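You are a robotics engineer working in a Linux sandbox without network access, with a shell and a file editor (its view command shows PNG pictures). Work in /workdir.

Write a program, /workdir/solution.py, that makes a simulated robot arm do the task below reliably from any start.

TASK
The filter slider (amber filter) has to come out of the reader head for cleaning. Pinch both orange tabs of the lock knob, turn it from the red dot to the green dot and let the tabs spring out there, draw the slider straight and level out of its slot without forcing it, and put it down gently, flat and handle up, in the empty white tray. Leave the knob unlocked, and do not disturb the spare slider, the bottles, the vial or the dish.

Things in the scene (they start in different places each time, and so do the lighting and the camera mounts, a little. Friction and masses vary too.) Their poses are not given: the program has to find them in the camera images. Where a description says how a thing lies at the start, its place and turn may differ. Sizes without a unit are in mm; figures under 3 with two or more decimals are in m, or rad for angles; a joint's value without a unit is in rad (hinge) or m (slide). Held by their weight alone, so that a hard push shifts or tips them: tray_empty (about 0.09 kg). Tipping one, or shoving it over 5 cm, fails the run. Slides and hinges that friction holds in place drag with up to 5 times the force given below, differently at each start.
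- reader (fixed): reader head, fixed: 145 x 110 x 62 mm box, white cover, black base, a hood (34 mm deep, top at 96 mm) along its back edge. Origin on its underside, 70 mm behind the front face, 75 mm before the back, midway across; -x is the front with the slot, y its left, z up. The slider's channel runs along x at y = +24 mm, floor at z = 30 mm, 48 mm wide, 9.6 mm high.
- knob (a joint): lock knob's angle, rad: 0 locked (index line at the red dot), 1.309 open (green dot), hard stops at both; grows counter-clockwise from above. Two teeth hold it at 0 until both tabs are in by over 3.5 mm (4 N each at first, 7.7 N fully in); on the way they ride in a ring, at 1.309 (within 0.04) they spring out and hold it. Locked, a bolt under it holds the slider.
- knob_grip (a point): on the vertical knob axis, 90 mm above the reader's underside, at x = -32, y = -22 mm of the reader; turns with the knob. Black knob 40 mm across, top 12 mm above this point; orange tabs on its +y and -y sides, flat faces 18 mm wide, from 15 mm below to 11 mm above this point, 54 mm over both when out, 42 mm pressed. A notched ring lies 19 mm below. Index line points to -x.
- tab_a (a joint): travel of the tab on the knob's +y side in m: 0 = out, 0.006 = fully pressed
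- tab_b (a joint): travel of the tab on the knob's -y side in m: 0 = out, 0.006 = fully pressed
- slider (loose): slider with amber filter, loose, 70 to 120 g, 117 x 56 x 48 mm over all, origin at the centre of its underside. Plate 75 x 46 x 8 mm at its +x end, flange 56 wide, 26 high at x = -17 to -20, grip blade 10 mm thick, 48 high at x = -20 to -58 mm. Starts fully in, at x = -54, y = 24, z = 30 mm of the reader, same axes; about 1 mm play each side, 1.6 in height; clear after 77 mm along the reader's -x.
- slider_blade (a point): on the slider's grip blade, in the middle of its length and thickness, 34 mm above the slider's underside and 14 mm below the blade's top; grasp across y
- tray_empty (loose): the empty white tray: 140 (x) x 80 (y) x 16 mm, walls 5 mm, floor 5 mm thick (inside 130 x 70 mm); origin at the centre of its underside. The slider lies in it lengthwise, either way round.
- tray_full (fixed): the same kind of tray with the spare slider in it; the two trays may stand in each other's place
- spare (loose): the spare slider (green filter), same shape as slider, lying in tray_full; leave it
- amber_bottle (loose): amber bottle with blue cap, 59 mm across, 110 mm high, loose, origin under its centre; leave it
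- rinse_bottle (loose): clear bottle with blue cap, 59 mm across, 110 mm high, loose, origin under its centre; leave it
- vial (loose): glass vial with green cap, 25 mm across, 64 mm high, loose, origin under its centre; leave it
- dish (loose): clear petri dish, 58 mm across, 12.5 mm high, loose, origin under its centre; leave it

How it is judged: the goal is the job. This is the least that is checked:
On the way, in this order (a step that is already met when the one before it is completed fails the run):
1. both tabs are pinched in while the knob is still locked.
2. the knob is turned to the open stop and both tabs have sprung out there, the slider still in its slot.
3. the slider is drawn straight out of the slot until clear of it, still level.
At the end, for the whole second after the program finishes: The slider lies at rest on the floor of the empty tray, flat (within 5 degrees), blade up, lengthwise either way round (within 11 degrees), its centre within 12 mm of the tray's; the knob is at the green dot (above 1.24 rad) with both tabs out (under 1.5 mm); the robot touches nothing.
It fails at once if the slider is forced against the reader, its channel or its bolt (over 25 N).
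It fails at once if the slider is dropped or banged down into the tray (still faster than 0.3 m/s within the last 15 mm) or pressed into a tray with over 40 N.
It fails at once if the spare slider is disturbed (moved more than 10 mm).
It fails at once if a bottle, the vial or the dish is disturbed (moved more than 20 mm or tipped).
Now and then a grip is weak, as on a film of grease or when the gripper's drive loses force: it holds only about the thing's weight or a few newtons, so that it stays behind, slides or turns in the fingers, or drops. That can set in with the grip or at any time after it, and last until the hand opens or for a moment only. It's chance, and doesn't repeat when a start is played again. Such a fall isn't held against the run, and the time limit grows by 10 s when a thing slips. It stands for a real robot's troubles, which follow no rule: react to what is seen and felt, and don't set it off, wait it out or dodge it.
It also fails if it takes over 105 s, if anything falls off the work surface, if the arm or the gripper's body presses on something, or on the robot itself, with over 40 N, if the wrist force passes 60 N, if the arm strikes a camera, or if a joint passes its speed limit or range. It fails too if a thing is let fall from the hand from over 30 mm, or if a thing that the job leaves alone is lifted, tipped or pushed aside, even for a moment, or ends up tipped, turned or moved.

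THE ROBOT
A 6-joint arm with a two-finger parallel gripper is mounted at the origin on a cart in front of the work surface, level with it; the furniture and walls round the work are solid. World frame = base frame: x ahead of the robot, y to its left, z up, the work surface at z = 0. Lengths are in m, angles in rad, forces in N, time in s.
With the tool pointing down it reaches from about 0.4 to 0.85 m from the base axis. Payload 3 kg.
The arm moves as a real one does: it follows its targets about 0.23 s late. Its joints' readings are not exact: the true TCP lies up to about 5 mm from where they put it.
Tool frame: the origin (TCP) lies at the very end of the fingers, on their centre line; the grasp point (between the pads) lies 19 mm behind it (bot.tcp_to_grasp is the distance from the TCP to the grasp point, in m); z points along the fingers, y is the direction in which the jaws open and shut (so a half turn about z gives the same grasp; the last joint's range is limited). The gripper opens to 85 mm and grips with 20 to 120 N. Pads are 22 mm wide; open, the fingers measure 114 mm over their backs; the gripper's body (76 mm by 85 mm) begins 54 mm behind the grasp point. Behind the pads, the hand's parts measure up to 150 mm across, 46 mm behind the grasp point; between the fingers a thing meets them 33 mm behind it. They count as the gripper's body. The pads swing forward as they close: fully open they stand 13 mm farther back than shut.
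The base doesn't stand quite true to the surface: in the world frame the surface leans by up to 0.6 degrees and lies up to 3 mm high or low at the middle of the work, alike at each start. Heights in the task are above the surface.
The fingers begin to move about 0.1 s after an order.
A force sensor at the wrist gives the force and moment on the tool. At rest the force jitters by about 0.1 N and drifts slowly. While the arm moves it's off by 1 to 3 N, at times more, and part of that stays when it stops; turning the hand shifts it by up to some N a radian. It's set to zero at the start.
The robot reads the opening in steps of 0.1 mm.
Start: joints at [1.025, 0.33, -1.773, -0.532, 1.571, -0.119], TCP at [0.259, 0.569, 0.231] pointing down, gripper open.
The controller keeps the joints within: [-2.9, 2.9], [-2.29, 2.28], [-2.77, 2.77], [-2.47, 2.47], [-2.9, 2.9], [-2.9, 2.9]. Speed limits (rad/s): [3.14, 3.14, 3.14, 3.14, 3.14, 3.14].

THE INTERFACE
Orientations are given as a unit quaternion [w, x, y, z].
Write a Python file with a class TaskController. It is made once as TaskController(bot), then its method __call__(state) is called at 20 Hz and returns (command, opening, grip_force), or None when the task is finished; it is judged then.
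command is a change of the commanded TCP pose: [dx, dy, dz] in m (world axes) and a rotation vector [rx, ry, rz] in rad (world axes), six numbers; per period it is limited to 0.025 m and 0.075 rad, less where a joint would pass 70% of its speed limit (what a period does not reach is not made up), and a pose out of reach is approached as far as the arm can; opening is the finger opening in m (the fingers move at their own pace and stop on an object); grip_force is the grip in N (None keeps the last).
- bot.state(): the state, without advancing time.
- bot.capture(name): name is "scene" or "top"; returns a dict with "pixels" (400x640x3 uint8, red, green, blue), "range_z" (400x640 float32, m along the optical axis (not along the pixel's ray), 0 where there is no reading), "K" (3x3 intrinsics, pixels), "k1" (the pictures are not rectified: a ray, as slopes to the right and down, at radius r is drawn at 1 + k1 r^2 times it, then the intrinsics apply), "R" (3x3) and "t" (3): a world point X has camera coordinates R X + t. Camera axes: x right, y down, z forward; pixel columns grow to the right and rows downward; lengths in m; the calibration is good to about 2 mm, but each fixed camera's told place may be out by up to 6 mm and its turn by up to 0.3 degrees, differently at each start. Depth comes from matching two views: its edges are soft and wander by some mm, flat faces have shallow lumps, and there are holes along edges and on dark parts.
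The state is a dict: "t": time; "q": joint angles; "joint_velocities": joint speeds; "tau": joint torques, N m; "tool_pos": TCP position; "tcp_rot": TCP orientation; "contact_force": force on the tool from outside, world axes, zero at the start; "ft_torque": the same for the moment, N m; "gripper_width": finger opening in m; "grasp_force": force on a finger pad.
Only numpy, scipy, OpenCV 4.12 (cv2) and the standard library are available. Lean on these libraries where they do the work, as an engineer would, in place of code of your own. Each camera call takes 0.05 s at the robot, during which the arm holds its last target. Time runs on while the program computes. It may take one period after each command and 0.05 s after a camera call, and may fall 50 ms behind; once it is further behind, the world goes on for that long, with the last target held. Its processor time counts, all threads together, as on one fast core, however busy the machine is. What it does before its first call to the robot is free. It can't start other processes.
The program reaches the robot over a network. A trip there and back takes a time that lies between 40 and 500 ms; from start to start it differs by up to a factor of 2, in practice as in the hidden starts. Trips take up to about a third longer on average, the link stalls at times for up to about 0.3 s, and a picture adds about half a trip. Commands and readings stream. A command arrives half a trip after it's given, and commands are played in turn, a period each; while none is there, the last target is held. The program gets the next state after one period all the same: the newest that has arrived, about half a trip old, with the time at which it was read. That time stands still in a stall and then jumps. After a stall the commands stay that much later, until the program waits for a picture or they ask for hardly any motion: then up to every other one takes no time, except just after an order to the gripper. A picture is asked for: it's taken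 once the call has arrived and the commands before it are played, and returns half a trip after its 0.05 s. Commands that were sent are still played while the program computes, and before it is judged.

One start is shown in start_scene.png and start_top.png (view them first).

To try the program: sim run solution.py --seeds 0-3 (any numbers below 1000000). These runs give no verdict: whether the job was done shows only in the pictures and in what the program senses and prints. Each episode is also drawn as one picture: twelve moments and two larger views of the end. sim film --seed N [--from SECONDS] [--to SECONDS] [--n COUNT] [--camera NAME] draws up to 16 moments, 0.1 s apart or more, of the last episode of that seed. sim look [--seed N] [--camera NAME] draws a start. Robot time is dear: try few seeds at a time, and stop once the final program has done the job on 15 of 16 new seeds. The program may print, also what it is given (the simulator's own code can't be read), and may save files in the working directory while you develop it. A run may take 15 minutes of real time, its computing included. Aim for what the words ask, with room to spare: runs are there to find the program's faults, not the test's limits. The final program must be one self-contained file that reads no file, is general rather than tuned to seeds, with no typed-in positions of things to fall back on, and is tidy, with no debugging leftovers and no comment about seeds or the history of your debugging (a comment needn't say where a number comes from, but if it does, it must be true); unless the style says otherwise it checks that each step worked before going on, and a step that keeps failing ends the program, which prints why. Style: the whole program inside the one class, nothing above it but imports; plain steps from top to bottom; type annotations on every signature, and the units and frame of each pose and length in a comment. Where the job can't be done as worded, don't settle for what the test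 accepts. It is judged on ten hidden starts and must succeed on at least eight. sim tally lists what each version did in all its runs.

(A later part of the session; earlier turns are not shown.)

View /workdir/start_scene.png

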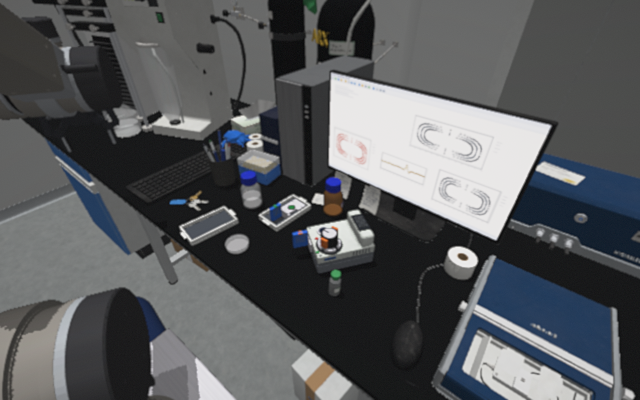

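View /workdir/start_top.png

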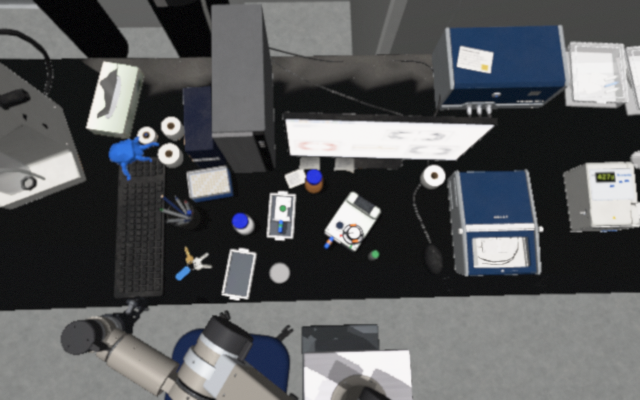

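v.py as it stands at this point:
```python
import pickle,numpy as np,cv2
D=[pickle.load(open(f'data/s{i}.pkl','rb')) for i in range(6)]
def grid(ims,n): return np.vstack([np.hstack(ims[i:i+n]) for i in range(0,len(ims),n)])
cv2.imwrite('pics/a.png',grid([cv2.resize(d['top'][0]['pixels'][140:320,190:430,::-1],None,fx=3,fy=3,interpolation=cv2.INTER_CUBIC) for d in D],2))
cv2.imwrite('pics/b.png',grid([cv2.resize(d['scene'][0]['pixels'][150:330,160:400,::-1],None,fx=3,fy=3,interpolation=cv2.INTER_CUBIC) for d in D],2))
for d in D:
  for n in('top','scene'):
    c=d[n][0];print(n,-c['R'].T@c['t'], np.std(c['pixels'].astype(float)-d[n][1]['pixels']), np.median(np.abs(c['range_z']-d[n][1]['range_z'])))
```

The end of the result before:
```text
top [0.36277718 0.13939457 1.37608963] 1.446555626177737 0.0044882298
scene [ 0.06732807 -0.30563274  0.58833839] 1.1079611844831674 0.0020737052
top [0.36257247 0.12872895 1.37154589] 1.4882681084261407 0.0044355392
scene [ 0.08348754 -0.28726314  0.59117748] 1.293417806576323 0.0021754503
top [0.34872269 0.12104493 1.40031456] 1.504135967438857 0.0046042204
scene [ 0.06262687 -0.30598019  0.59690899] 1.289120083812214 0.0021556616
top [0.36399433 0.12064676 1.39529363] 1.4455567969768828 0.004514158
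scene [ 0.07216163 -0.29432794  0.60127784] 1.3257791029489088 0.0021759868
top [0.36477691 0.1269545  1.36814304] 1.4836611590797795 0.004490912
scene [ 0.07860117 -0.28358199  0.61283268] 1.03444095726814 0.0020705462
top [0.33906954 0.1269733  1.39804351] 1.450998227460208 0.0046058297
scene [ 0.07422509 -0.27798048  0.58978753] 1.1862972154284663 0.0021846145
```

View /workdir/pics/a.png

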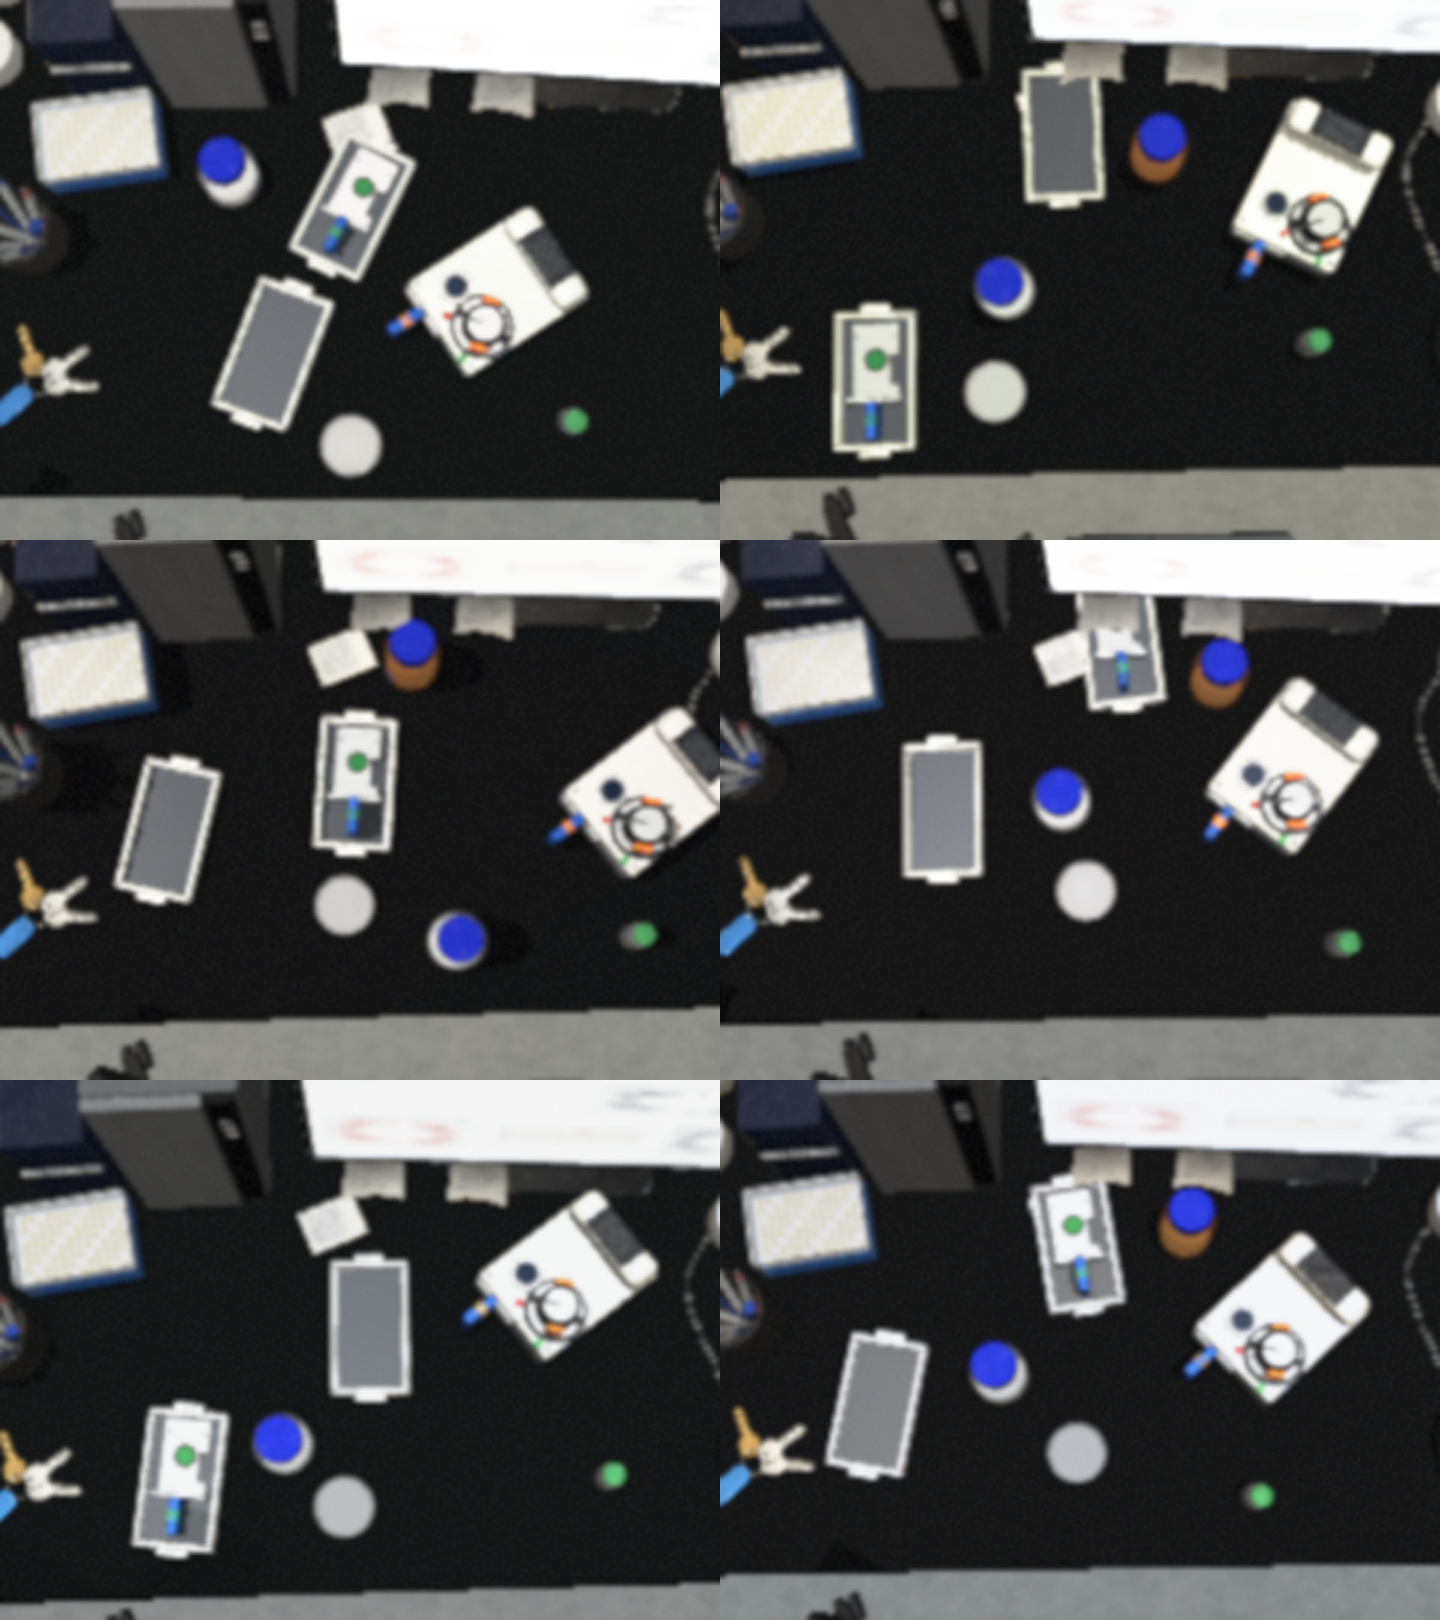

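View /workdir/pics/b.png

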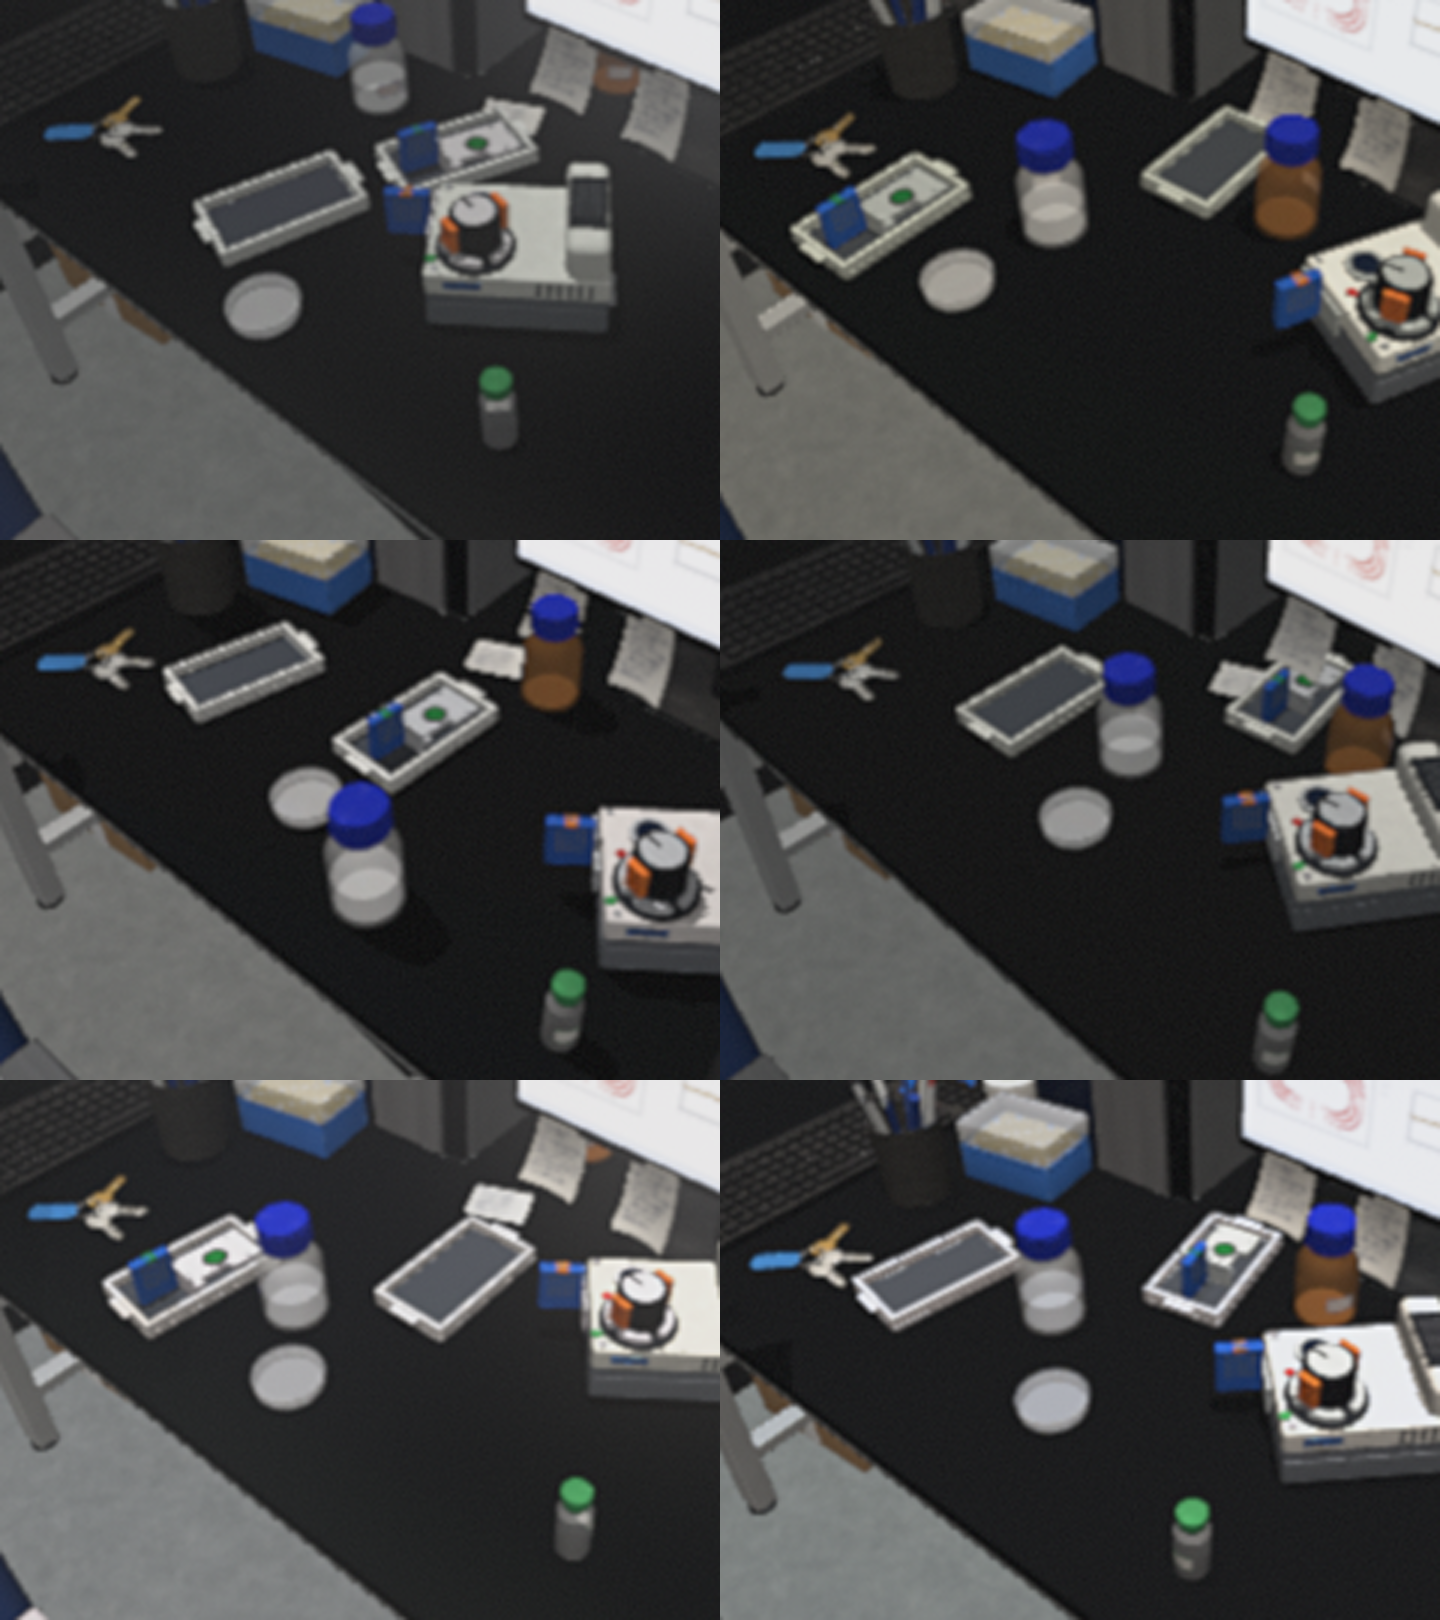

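```bash
cd /workdir; cat > u.py <<'E'
import pickle,numpy as np,cv2
def load(i): return pickle.load(open(f'data/s{i}.pkl','rb'))
def grid(ims,n): return np.vstack([np.hstack(ims[i:i+n]) for i in range(0,len(ims),n)])
def proj(c,X):
    P=X@c['R'].T+c['t']; s=P[...,:2]/P[...,2:]; s=s*(1+c['k1']*(s**2).sum(-1,keepdims=True))
    return s*[c['K'][0,0],c['K'][1,1]]+c['K'][:2,2]
def rays(c,uv):
    d=(uv-c['K'][:2,2])/c['K'][0,0]; s=d.copy()
    for _ in range(4): s=d/(1+c['k1']*(s**2).sum(-1,keepdims=True))
    return np.concatenate([s,np.ones_like(s[...,:1])],-1)@c['R']
def cloud(c):
    v,u=np.mgrid[:400,:640]
    return -c['R'].T@c['t']+rays(c,np.stack([u,v],-1).astype(float))*c['range_z'][...,None]
def ortho(c,x,y,yaw,z,hw,hh,res,key='pixels'):
    a,b=np.meshgrid(np.arange(-hw,hw,res),np.arange(hh,-hh,-res))
    X=np.stack([x+a*np.cos(yaw)-b*np.sin(yaw),y+a*np.sin(yaw)+b*np.cos(yaw),z+0*a],-1)
    uv=proj(c,X).astype(np.float32)
    return cv2.remap(c[key],uv[...,0],uv[...,1],cv2.INTER_CUBIC)
E
cat > v.py <<'E'
from u import *
ims=[]
for i in (1,3):
  d=load(i)
  for n in('top','scene'):
    c=d[n][0];P=cloud(c)[c['range_z']>0]
    H=np.full((160,225),-0.05)
    r=((1.1-P[:,0])/.004).astype(int);q=((.6-P[:,1])/.004).astype(int)
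    m=(r>=0)&(r<160)&(q>=0)&(q<225)
    np.maximum.at(H,(r[m],q[m]),P[m,2])
    im=cv2.applyColorMap((np.sqrt(np.clip((H+.02)/.55,0,1))*255).astype(np.uint8),cv2.COLORMAP_TURBO)
    im=cv2.resize(im,None,fx=4,fy=4,interpolation=0)
    for x in np.arange(.5,1.1,.1): cv2.line(im,(0,int((1.1-x)*1000)),(900,int((1.1-x)*1000)),(255,255,255));cv2.putText(im,'%.1f'%x,(0,int((1.1-x)*1000)),0,.5,(255,255,255))
    for y in np.arange(-.3,.6,.1): cv2.line(im,(int((.6-y)*1000),0),(int((.6-y)*1000),640),(255,255,255));cv2.putText(im,'%.1f'%y,(int((.6-y)*1000),630),0,.5,(255,255,255))
    ims.append(im)
    for z in np.arange(.05,.5,.05):
      m=(abs(P[:,2]-z)<.02)&(abs(P[:,1]-.19)<.03)&(P[:,0]>.5)
      if m.any():print(i,n,round(z,2),np.percentile(P[m,0],2).round(3),end=' | ')
    print()
cv2.imwrite('pics/a.png',grid(ims,2))
E
python3 v.py
```

View /workdir/pics/a.png

```text
1 top 0.05 0.709 | 1 top 0.1 0.5 | 1 top 0.15 0.734 | 1 top 0.2 0.733 | 1 top 0.25 0.731 | 1 top 0.3 0.728 | 1 top 0.35 0.727 | 1 top 0.4 0.732 | 
1 scene 0.05 0.502 | 1 scene 0.1 0.502 | 1 scene 0.15 0.739 | 1 scene 0.2 0.74 | 1 scene 0.25 0.738 | 1 scene 0.3 0.737 | 1 scene 0.35 0.738 | 1 scene 0.4 0.738 | 1 scene 0.45 1.925 | 
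3 top 0.05 0.501 | 3 top 0.1 0.506 | 3 top 0.15 0.729 | 3 top 0.2 0.729 | 3 top 0.25 0.731 | 3 top 0.3 0.732 | 3 top 0.35 0.734 | 3 top 0.4 0.736 | 
3 scene 0.05 0.501 | 3 scene 0.1 0.51 | 3 scene 0.15 0.736 | 3 scene 0.2 0.733 | 3 scene 0.25 0.732 | 3 scene 0.3 0.733 | 3 scene 0.35 0.732 | 3 scene 0.4 0.735 | 3 scene 0.45 1.908 |
```

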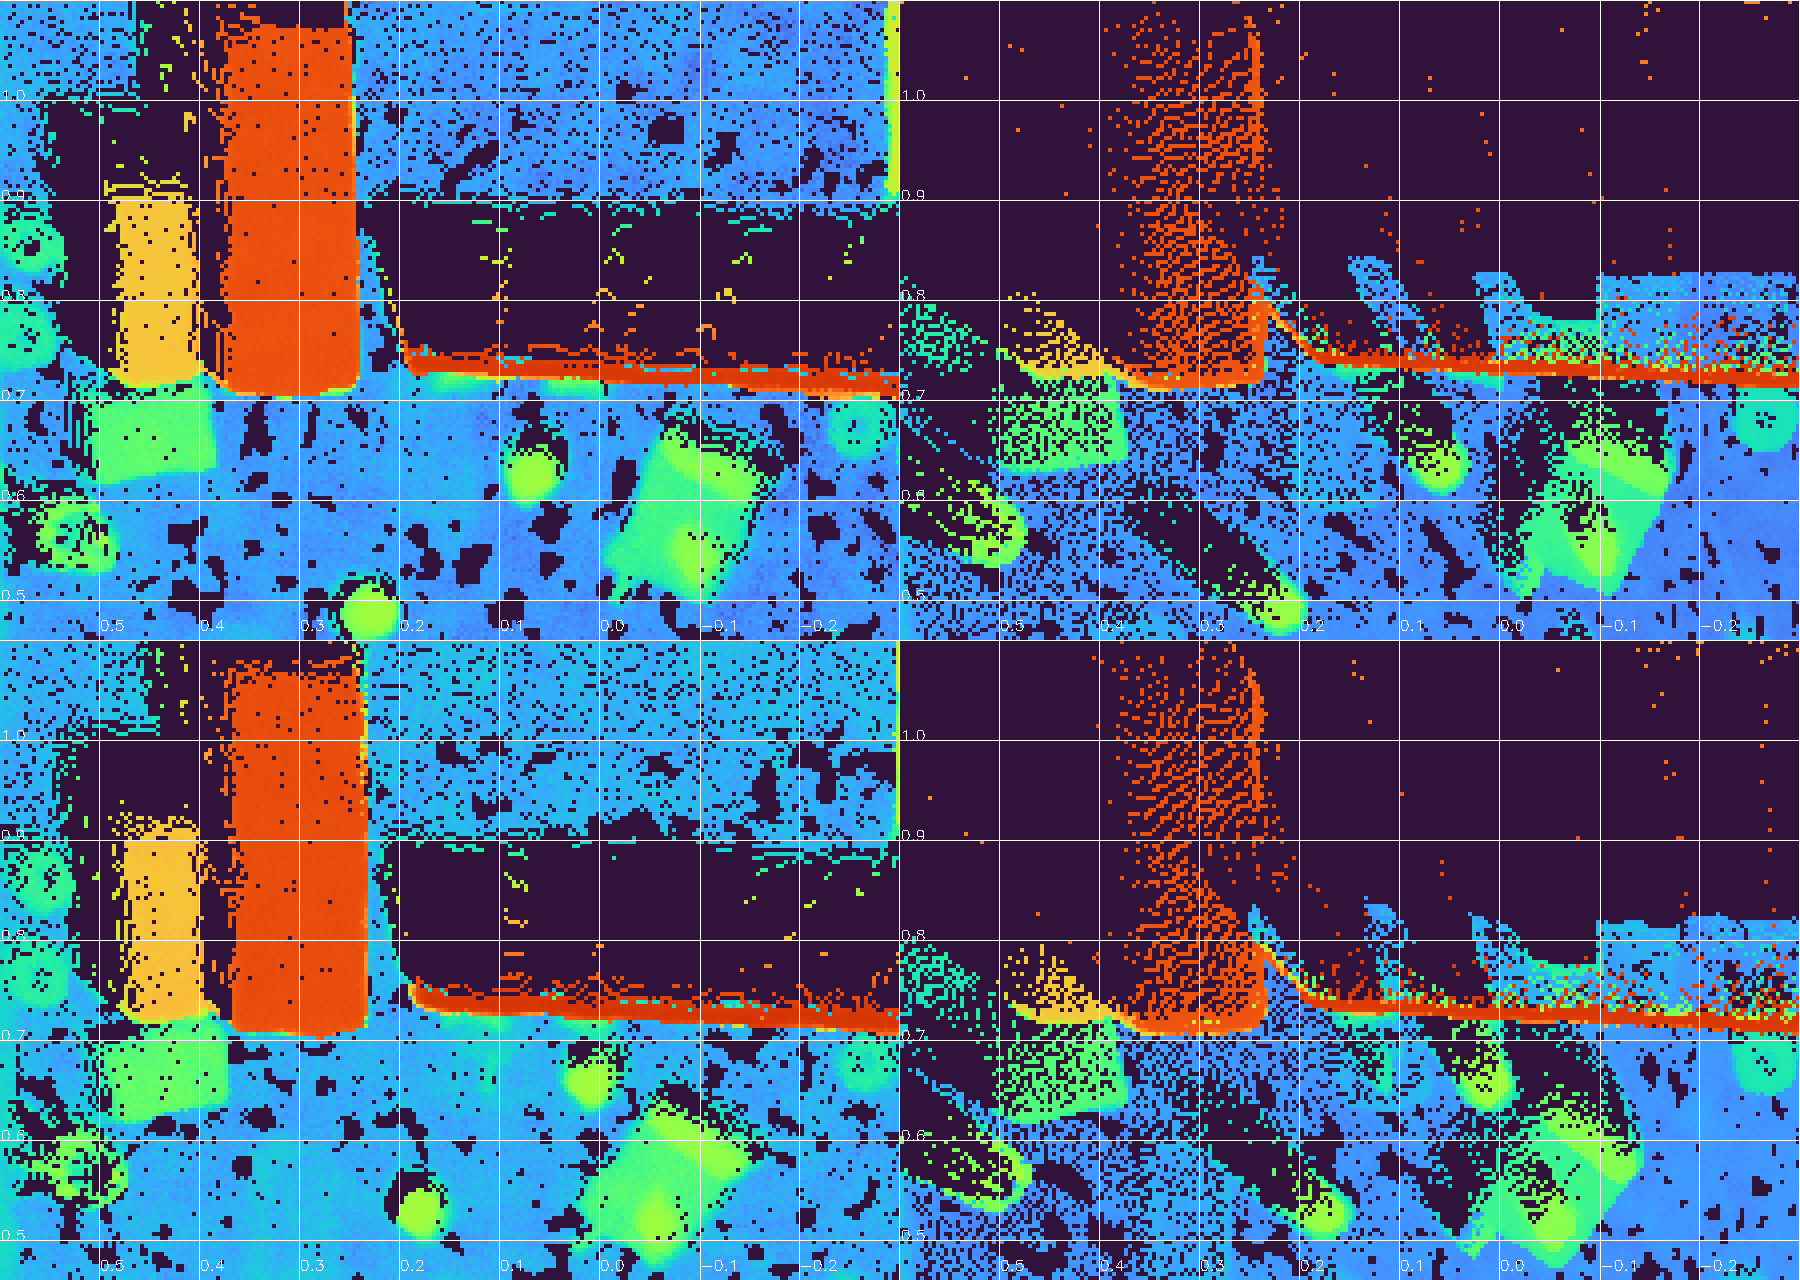

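```bash
cd /workdir; cat > v.py <<'E'
from u import *
from scipy.optimize import least_squares
ims=[]
for i in range(6):
  d=load(i)
  for n in('top','scene'):
   for c in d[n][:2]:
    P=cloud(c); m=(c['range_z']>0)&(abs(P[...,2])<.025)&(P[...,0]>.33)&(P[...,0]<1.1)&(abs(P[...,1]-.1)<.6)&(c['pixels'].max(-1)<50)
    Q=P[m][::5];A=np.c_[Q[:,0]-.55,Q[:,1]-.1,np.ones(len(Q))]
    r=least_squares(lambda p:A@p-Q[:,2],[0,0,0],loss='cauchy',f_scale=.003)
    print(i,n,np.degrees(r.x[:2]).round(2),(r.x[2]*1e3).round(1),np.median(abs(r.fun)).round(4),len(Q))
  c=d['top'][0];P=cloud(c)
  h=cv2.cvtColor(c['pixels'],cv2.COLOR_RGB2HSV)
  m=((h[...,0]>5)&(h[...,0]<22)&(h[...,1]>110)&(h[...,2]>170)).astype(np.uint8)
  n,l,s,ce=cv2.connectedComponentsWithStats(m)
  o=-c['R'].T@c['t'];R=rays(c,ce[1:]);X=o+R*((.101-o[2])/R[:,2:])
  best=min(((abs(np.linalg.norm(a-b)-.048)-.0005*min(sa,sb),tuple(a),tuple(b)) for a,sa in zip(X,s[1:,4]) for b,sb in zip(X,s[1:,4]) if a[1]>b[1] and a[1]<.2 and a[0]>b[0]))
  a,b=map(np.array,best[1:]);k=(a+b)/2;yaw=np.arctan2(*(a-b)[1::-1])-np.pi/2
  print(k,np.degrees(yaw),np.linalg.norm(a-b))
  im=ortho(c,k[0],k[1],yaw,.062,.125,.1,.0004)[...,::-1].copy()
  f=lambda x,y:(int((x+.032+.125)/.0004),int((.1-y-.022)/.0004))
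  cv2.rectangle(im,f(-.07,.055),f(.075,-.055),(0,0,255))
  ims.append(im)
cv2.imwrite('pics/a.png',grid(ims,3))
E
python3 v.py
```

View /workdir/pics/a.png

```text
0 top [0.13 0.5 ] -1.8 0.0033 6756
0 top [0.21 0.55] -1.6 0.0034 6744
0 scene [0.04 0.58] 4.0 0.0013 5690
0 scene [0.09 0.59] 4.1 0.0013 5768
Traceback (most recent call last):
  File "/workdir/v.py", line 17, in <module>
    best=min(((abs(np.linalg.norm(a-b)-.048)-.0005*min(sa,sb),tuple(a),tuple(b)) for a,sa in zip(X,s[1:,4]) for b,sb in zip(X,s[1:,4]) if a[1]>b[1] and a[1]<.2 and a[0]>b[0]))
ValueError: min() iterable argument is empty
```

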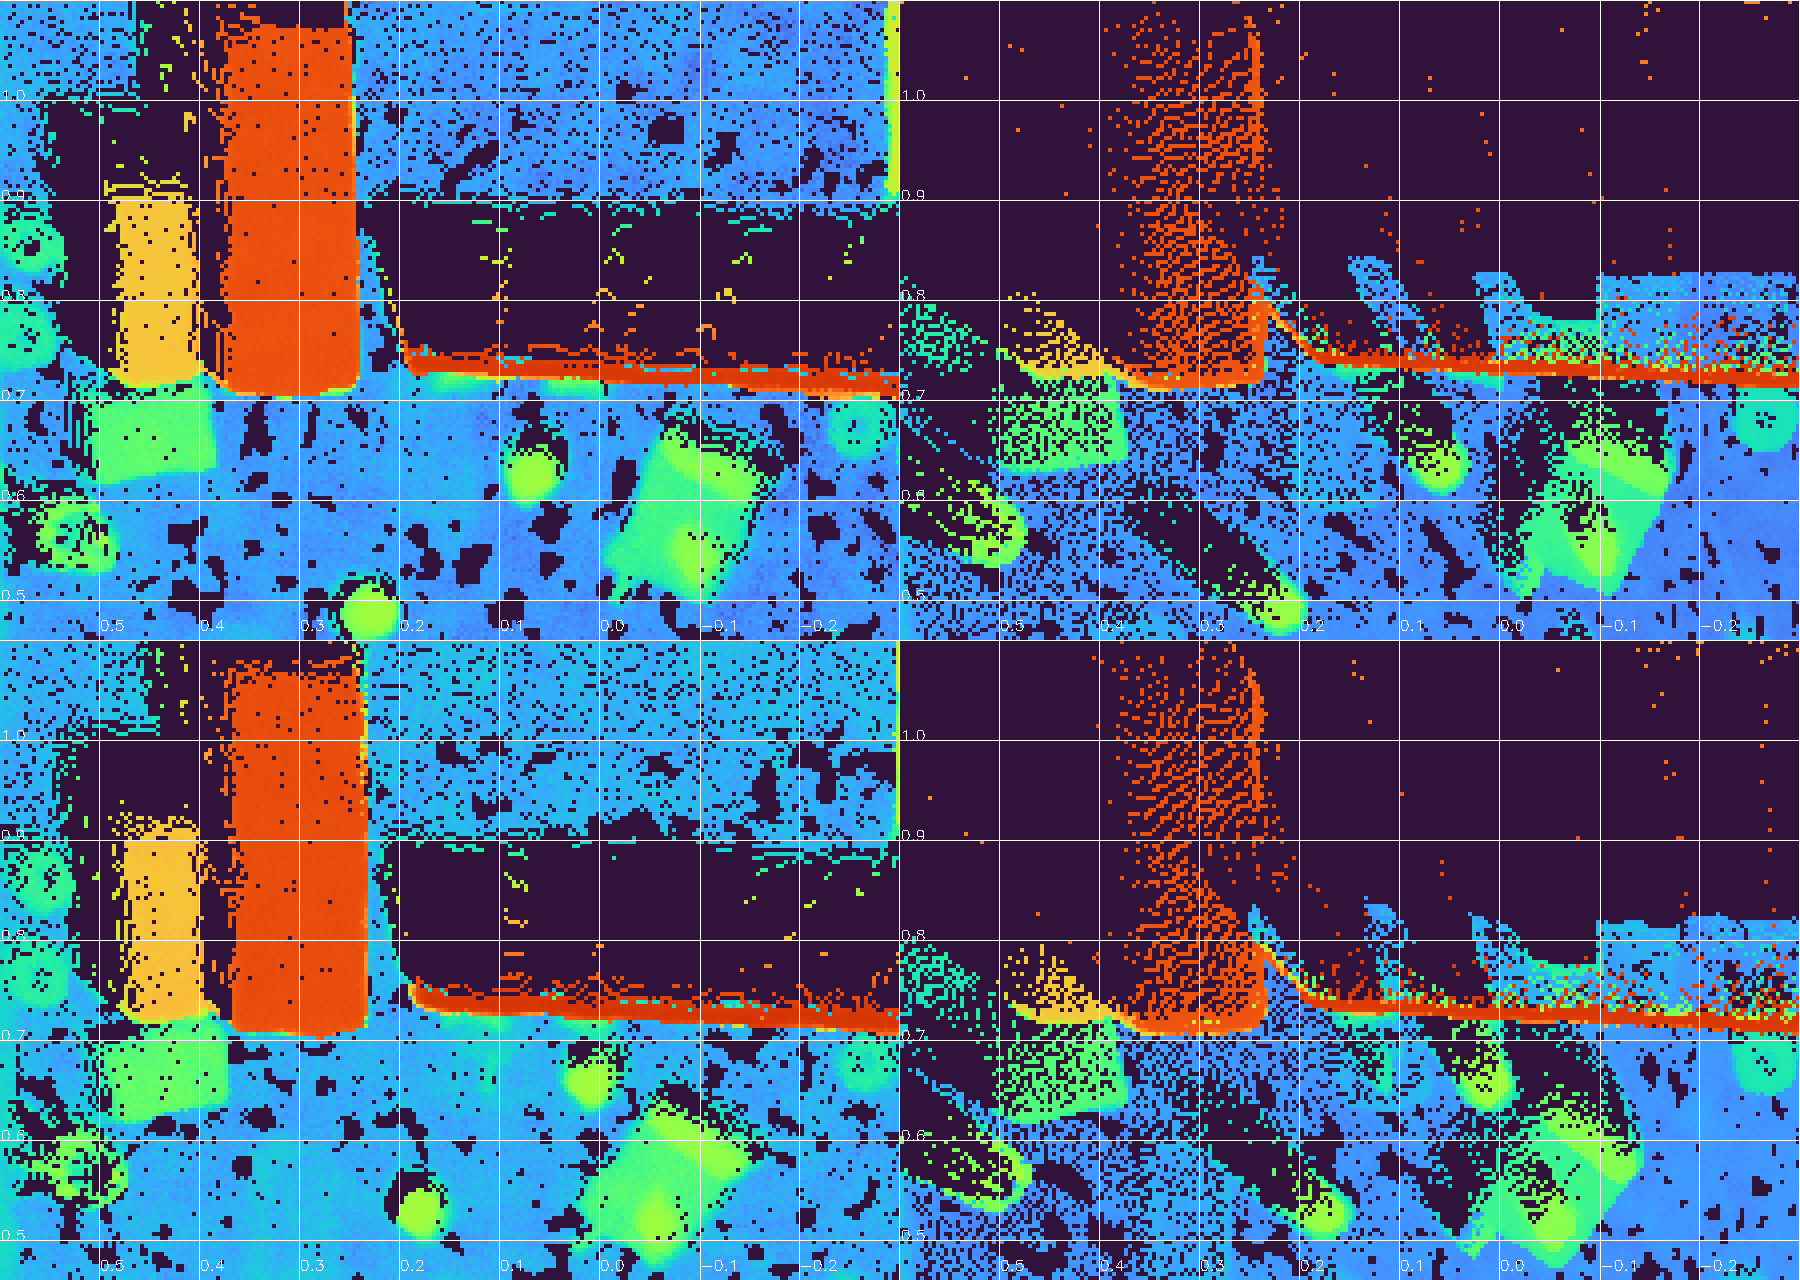

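```bash
cd /workdir; sed -i 's/if a\[1\]>b\[1\] and a\[1\]<.2 and/if a[1]<.2 and/; s/-np.pi\/2$/-np.pi\/4/' v.py; python3 v.py
```

View /workdir/pics/a.png

```text
0 top [0.13 0.5 ] -1.8 0.0033 6756
0 top [0.21 0.55] -1.6 0.0034 6744
0 scene [0.04 0.58] 4.0 0.0013 5690
0 scene [0.09 0.59] 4.1 0.0013 5768
[0.47808655 0.0438066  0.101     ] -60.20984058290789 0.04678453387758416
1 top [0.13 0.59] 1.6 0.0033 6439
1 top [0.08 0.63] 1.8 0.0034 6414
1 scene [0.44 0.57] -1.5 0.0015 6446
1 scene [0.44 0.57] -1.4 0.0016 6334
[ 0.54407665 -0.09181202  0.101     ] -29.50266719631741 0.046648944733237344
2 top [0.35 0.51] 2.9 0.0035 6270
2 top [0.29 0.48] 2.8 0.0034 6401
2 scene [0.37 0.62] 0.0 0.0016 5676
2 scene [0.44 0.65] 0.2 0.0016 5677
[ 0.49226313 -0.12950253  0.101     ] -57.897779351330335 0.04733763665646098
3 top [0.16 0.17] 9.2 0.0031 6175
3 top [0.1  0.18] 9.3 0.0031 6346
3 scene [0.46 0.15] 0.8 0.0015 6096
3 scene [0.49 0.15] 0.8 0.0015 6183
[ 0.51955862 -0.05962195  0.101     ] -43.49974250218905 0.04708225423416521
4 top [0.03 0.39] -2.5 0.0032 6635
4 top [0.08 0.43] -2.4 0.0034 6601
4 scene [0.23 0.3 ] 2.7 0.0013 5987
4 scene [0.18 0.32] 2.8 0.0014 6069
[ 0.57293137 -0.05125998  0.101     ] -58.64520425862219 0.046628122492981566
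5 top [0.2  0.42] -2.8 0.0034 6130
5 top [0.19 0.46] -3.0 0.0034 6126
5 scene [0.32 0.23] 3.0 0.0015 6108
5 scene [0.33 0.26] 3.1 0.0014 6116
[ 0.51569138 -0.04653429  0.101     ] -52.863723191085974 0.04709277262517652
```

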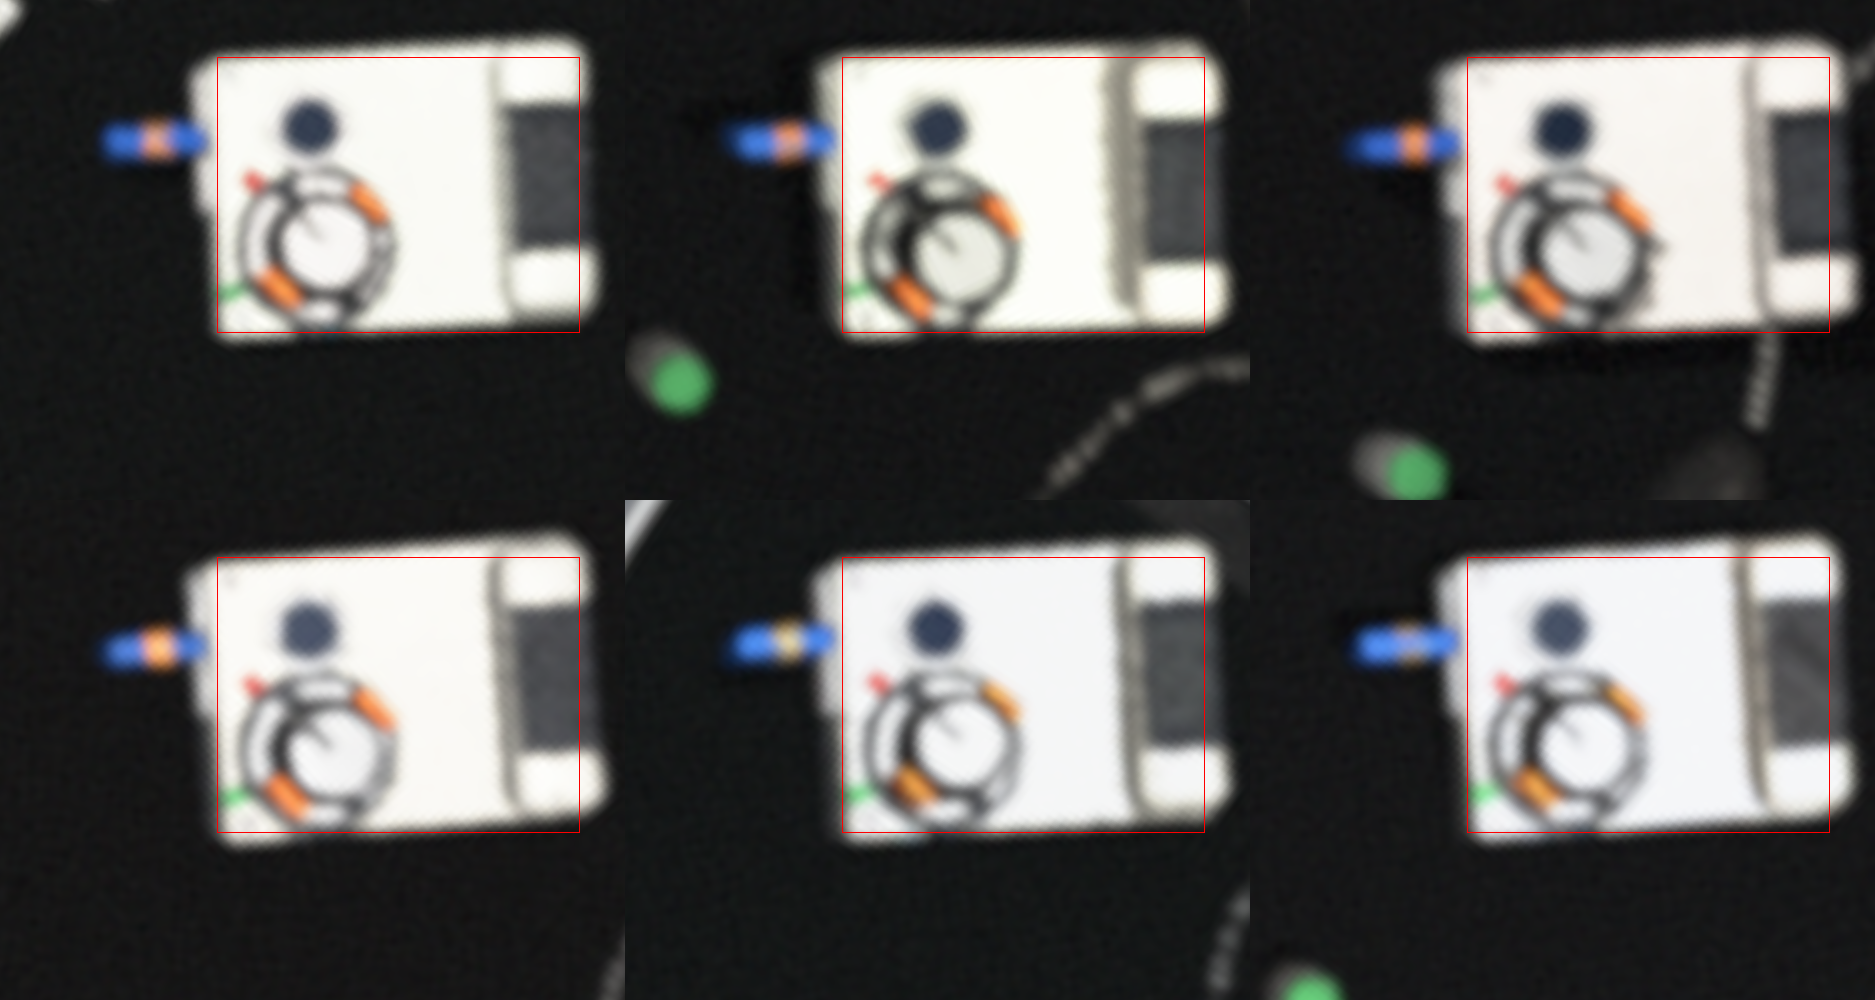

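```bash
cd /workdir; cat > per.py <<'E'
import cv2, numpy as np
from scipy import ndimage, optimize
from scipy.spatial.transform import Rotation
class P:
    def project(self,view,points):
        cam=points@view['R'].T+view['t']; s=cam[...,:2]/cam[...,2:]
        s=s*(1+view['k1']*(s**2).sum(-1,keepdims=True))
        return s*np.diag(view['K'])[:2]+view['K'][:2,2]
    def cloud(self,view):
        v,u=np.nonzero(view['range_z'])
        s=cv2.undistortPoints(np.c_[u,v].astype(float)[:,None],view['K'],np.array([view['k1'],0,0,0]))[:,0]
        p=(np.c_[s,np.ones(len(s))]*view['range_z'][v,u,None]-view['t'])@view['R']
        return p[(np.hypot(p[:,0],p[:,1])<1.1)&(p[:,2]>-.03)]
    def level(self,view):
        p=self.cloud(view);p=p[p[:,2]<.03][::5];A=np.c_[p[:,:2],np.ones(len(p))]
        pl=optimize.least_squares(lambda c:A@c-p[:,2],np.zeros(3),loss='cauchy',f_scale=.003).x
        tilt=Rotation.from_rotvec([pl[1],-pl[0],0]).as_matrix()
        return dict(view,R=view['R']@tilt,t=view['t']+view['R'][:,2]*pl[2]),pl
    def place(self,pose,p):
        return p@Rotation.from_euler('z',pose[2]).as_matrix().T+[pose[0],pose[1],0]
    def sample(self,view,p):
        uv=self.project(view,p)
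        return np.stack([ndimage.map_coordinates(view['pixels'][...,k],[uv[...,1],uv[...,0]],order=1,output=np.float32) for k in range(3)],-1)
    def model(self,patches):
        y,x=np.mgrid[-124.5:125,-124.5:125]
        z=np.full(x.shape,np.nan);col=np.zeros(x.shape+(3,),np.float32)
        for shape,h,c in patches:
            if len(shape)==4: m=(x>shape[0])&(x<shape[1])&(y>shape[2])&(y<shape[3])
            else: m=np.hypot(x-shape[0],y-shape[1])<shape[2]
            z[m]=h;col[m]=c
        col=cv2.GaussianBlur(col,(0,0),2.5)
        return np.dstack([x,y,z])/1000,col
    def search(self,view,model,z,span):
        pts,col=model
        res=.005
        y,x=np.mgrid[-.6:.7:res,.2:.95:res]
        img=self.sample(view,np.dstack([x,y,np.full(x.shape,z)]))
        img=img.mean(2)
        full=np.dstack([col.mean(2),np.isfinite(pts[...,2])]).astype(np.float32)
        small=cv2.resize(full,(50,50),interpolation=cv2.INTER_AREA)
        yaws=np.arange(-span/2,span/2,6);sc=[]
        for a in yaws:
            t=cv2.warpAffine(small,cv2.getRotationMatrix2D((24.5,24.5),-a,1),(50,50))
            sc.append(cv2.matchTemplate(img,t[...,0],cv2.TM_CCOEFF_NORMED,mask=(t[...,1]>.5).astype(np.uint8)))
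        sc=np.nan_to_num(np.array(sc),posinf=0,neginf=0);best=sc.max(0)
        r,c=np.nonzero(best==ndimage.maximum_filter(best,11));o=np.argsort(-best[r,c])[:3]
        return [(best[i,j],np.array([x[i,j]+24.5*res,y[i,j]+24.5*res,np.radians(yaws[sc[:,i,j].argmax()])])) for i,j in zip(r[o],c[o])]
    def refine(self,view,model,pose):
        pts,col=model[0][::2,::2],model[1][::2,::2];m=np.isfinite(pts[...,2]);pts=pts[m];col=col[m]
        def f(p): return (self.sample(view,self.place(p,pts))/255-p[3]*col-p[4]).ravel()
        def J(p):
            return np.stack([(f(p+d)-f(p-d))/(2*d.sum()) for d in np.diag([5e-4,5e-4,.005,.01,.01])],1)
        r=optimize.least_squares(f,np.r_[pose,.85,.07],J,x_scale=[.001,.001,.02,.1,.1],loss='soft_l1',f_scale=.08,max_nfev=25,ftol=1e-4)
        return np.corrcoef(self.sample(view,self.place(r.x,pts)).ravel(),col.ravel())[0,1],r.x[:3]
N=np.nan
READER=[((-120,83,-64,64),62,0),((-70,75,-55,55),62,1),((-83,-64,-64,64),N,.5),((32,84,-65,65),N,.7),((44,83,-64,64),96,0),((44,75,-54,54),96,1),((44,75,-28,28),96,.25),
  ((-32,24,11),62,.2),((-32,-22,36),N,.5),((-32,-22,20),102,.1),((-32,-22,17),102,.95),((-120,-78,12,36),78,0),((-112,-78,19,29),78,(.15,.4,.9)),((-98,-88,19,29),78,(1,.6,.3))]
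TRAY=[((-77,77,-47,47),16,0),((-77,77,-15,15),16,1),((-70,70,-40,40),16,1),((-65,65,-35,35),16,.4)]
if __name__=='__main__':
  from u import load,grid,ortho
  import time,sys
  p=P();ims=[]
  for i in range(6):
    d=load(i);out={}
    for nm,M,z,span in(('reader',READER,.07,360),('tray',TRAY,.016,180)):
      m=p.model(M);t0=time.process_time()
      v,_=p.level(d['top'][0]);cs=p.search(v,m,z,span);t1=time.process_time()
      rs=[p.refine(v,m,c[1]) for c in cs];s,pose=max(rs,key=lambda r:r[0]);t2=time.process_time()
      v2,_=p.level(d['scene'][0]);s2,pose2=p.refine(v2,m,pose+out.get('d',0));out['d']=pose2-pose
      print(i,nm,[round(float(c[0]),2) for c in cs],[round(float(c[0]),2) for c in rs],(pose*[1e3,1e3,57.3]).round(1),round(s2,2),((pose2-pose)*[1e3,1e3,57.3]).round(1),round(t1-t0,2),round(t2-t1,2))
      for vv,pp in((v,pose),(v2,pose2)):
        im=ortho(vv,*pp,.062 if nm=='reader' else .016,.12,.075,.0006)[...,::-1].copy()
        f=lambda x,y:(round((x+.12)/.0006),round((.075-y)/.0006))
        if nm=='reader':cv2.rectangle(im,f(-.07,.055),f(.075,-.055),(0,0,255));cv2.circle(im,f(-.032,-.022),53,(0,0,255))
        else:cv2.rectangle(im,f(-.0675,.0375),f(.0675,-.0375),(0,0,255))
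        ims.append(im)
  cv2.imwrite('pics/a.png',grid(ims,4))
E
python3 per.py
```

View /workdir/pics/a.png

```text
0 reader [0.96, 0.75, 0.73] [0.98, 0.75, 0.69] [514.9  30.6 -57.4] 0.83 [-6.4 -2.8 -0.3] 0.97 1.23
0 tray [0.84, 0.5, 0.42] [0.94, 0.56, 0.03] [455.5 258.2 -20.1] 0.68 [-6.1 -2.2 -0.1] 0.82 1.54
1 reader [0.95, 0.76, 0.72] [0.98, 0.75, 0.7] [582.4 -84.5 -27.3] 0.86 [ 6.9 -8.  -1.1] 1.17 1.47
1 tray [0.76, 0.52, 0.43] [0.82, 0.69, 0.14] [653.  168.2   1.5] 0.55 [ 7.9 -5.9  0.8] 0.81 1.7
2 reader [0.97, 0.76, 0.73] [0.97, 0.75, 0.72] [ 529.7 -141.8  -54.4] 0.89 [-8.9  3.6 -0.7] 1.08 1.93
2 tray [0.83, 0.58, 0.45] [0.92, 0.65, 0.19] [511.2 363.9 -14.1] 0.64 [-9.   2.5 -0.2] 0.92 1.41
3 reader [0.95, 0.75, 0.72] [0.98, 0.74, 0.7] [556.5 -60.4 -39. ] 0.89 [-1.2  4.5 -0.9] 1.06 1.65
3 tray [0.89, 0.44, 0.43] [0.96, 0.49, 0.06] [524.3 301.7   0.7] 0.63 [-1.6  6.4  0.1] 0.78 1.53
4 reader [0.97, 0.76, 0.73] [0.98, 0.75, 0.67] [609.6 -64.  -55.5] 0.88 [ 1.8 -0.6 -0.2] 1.05 1.75
4 tray [0.9, 0.59, 0.43] [0.96, 0.66, 0.15] [571.3 136.7  -1.3] 0.68 [ 0.2 -0.9  0.6] 0.8 1.71
5 reader [0.97, 0.76, 0.72] [0.98, 0.75, 0.71] [554.2 -55.1 -49. ] 0.89 [-0.5  0.6 -0. ] 1.02 1.0
5 tray [0.83, 0.51, 0.44] [0.96, 0.62, 0.2] [479.8 370.6 -10.8] 0.68 [-1.4 -1.9  0.1] 0.75 1.08
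```

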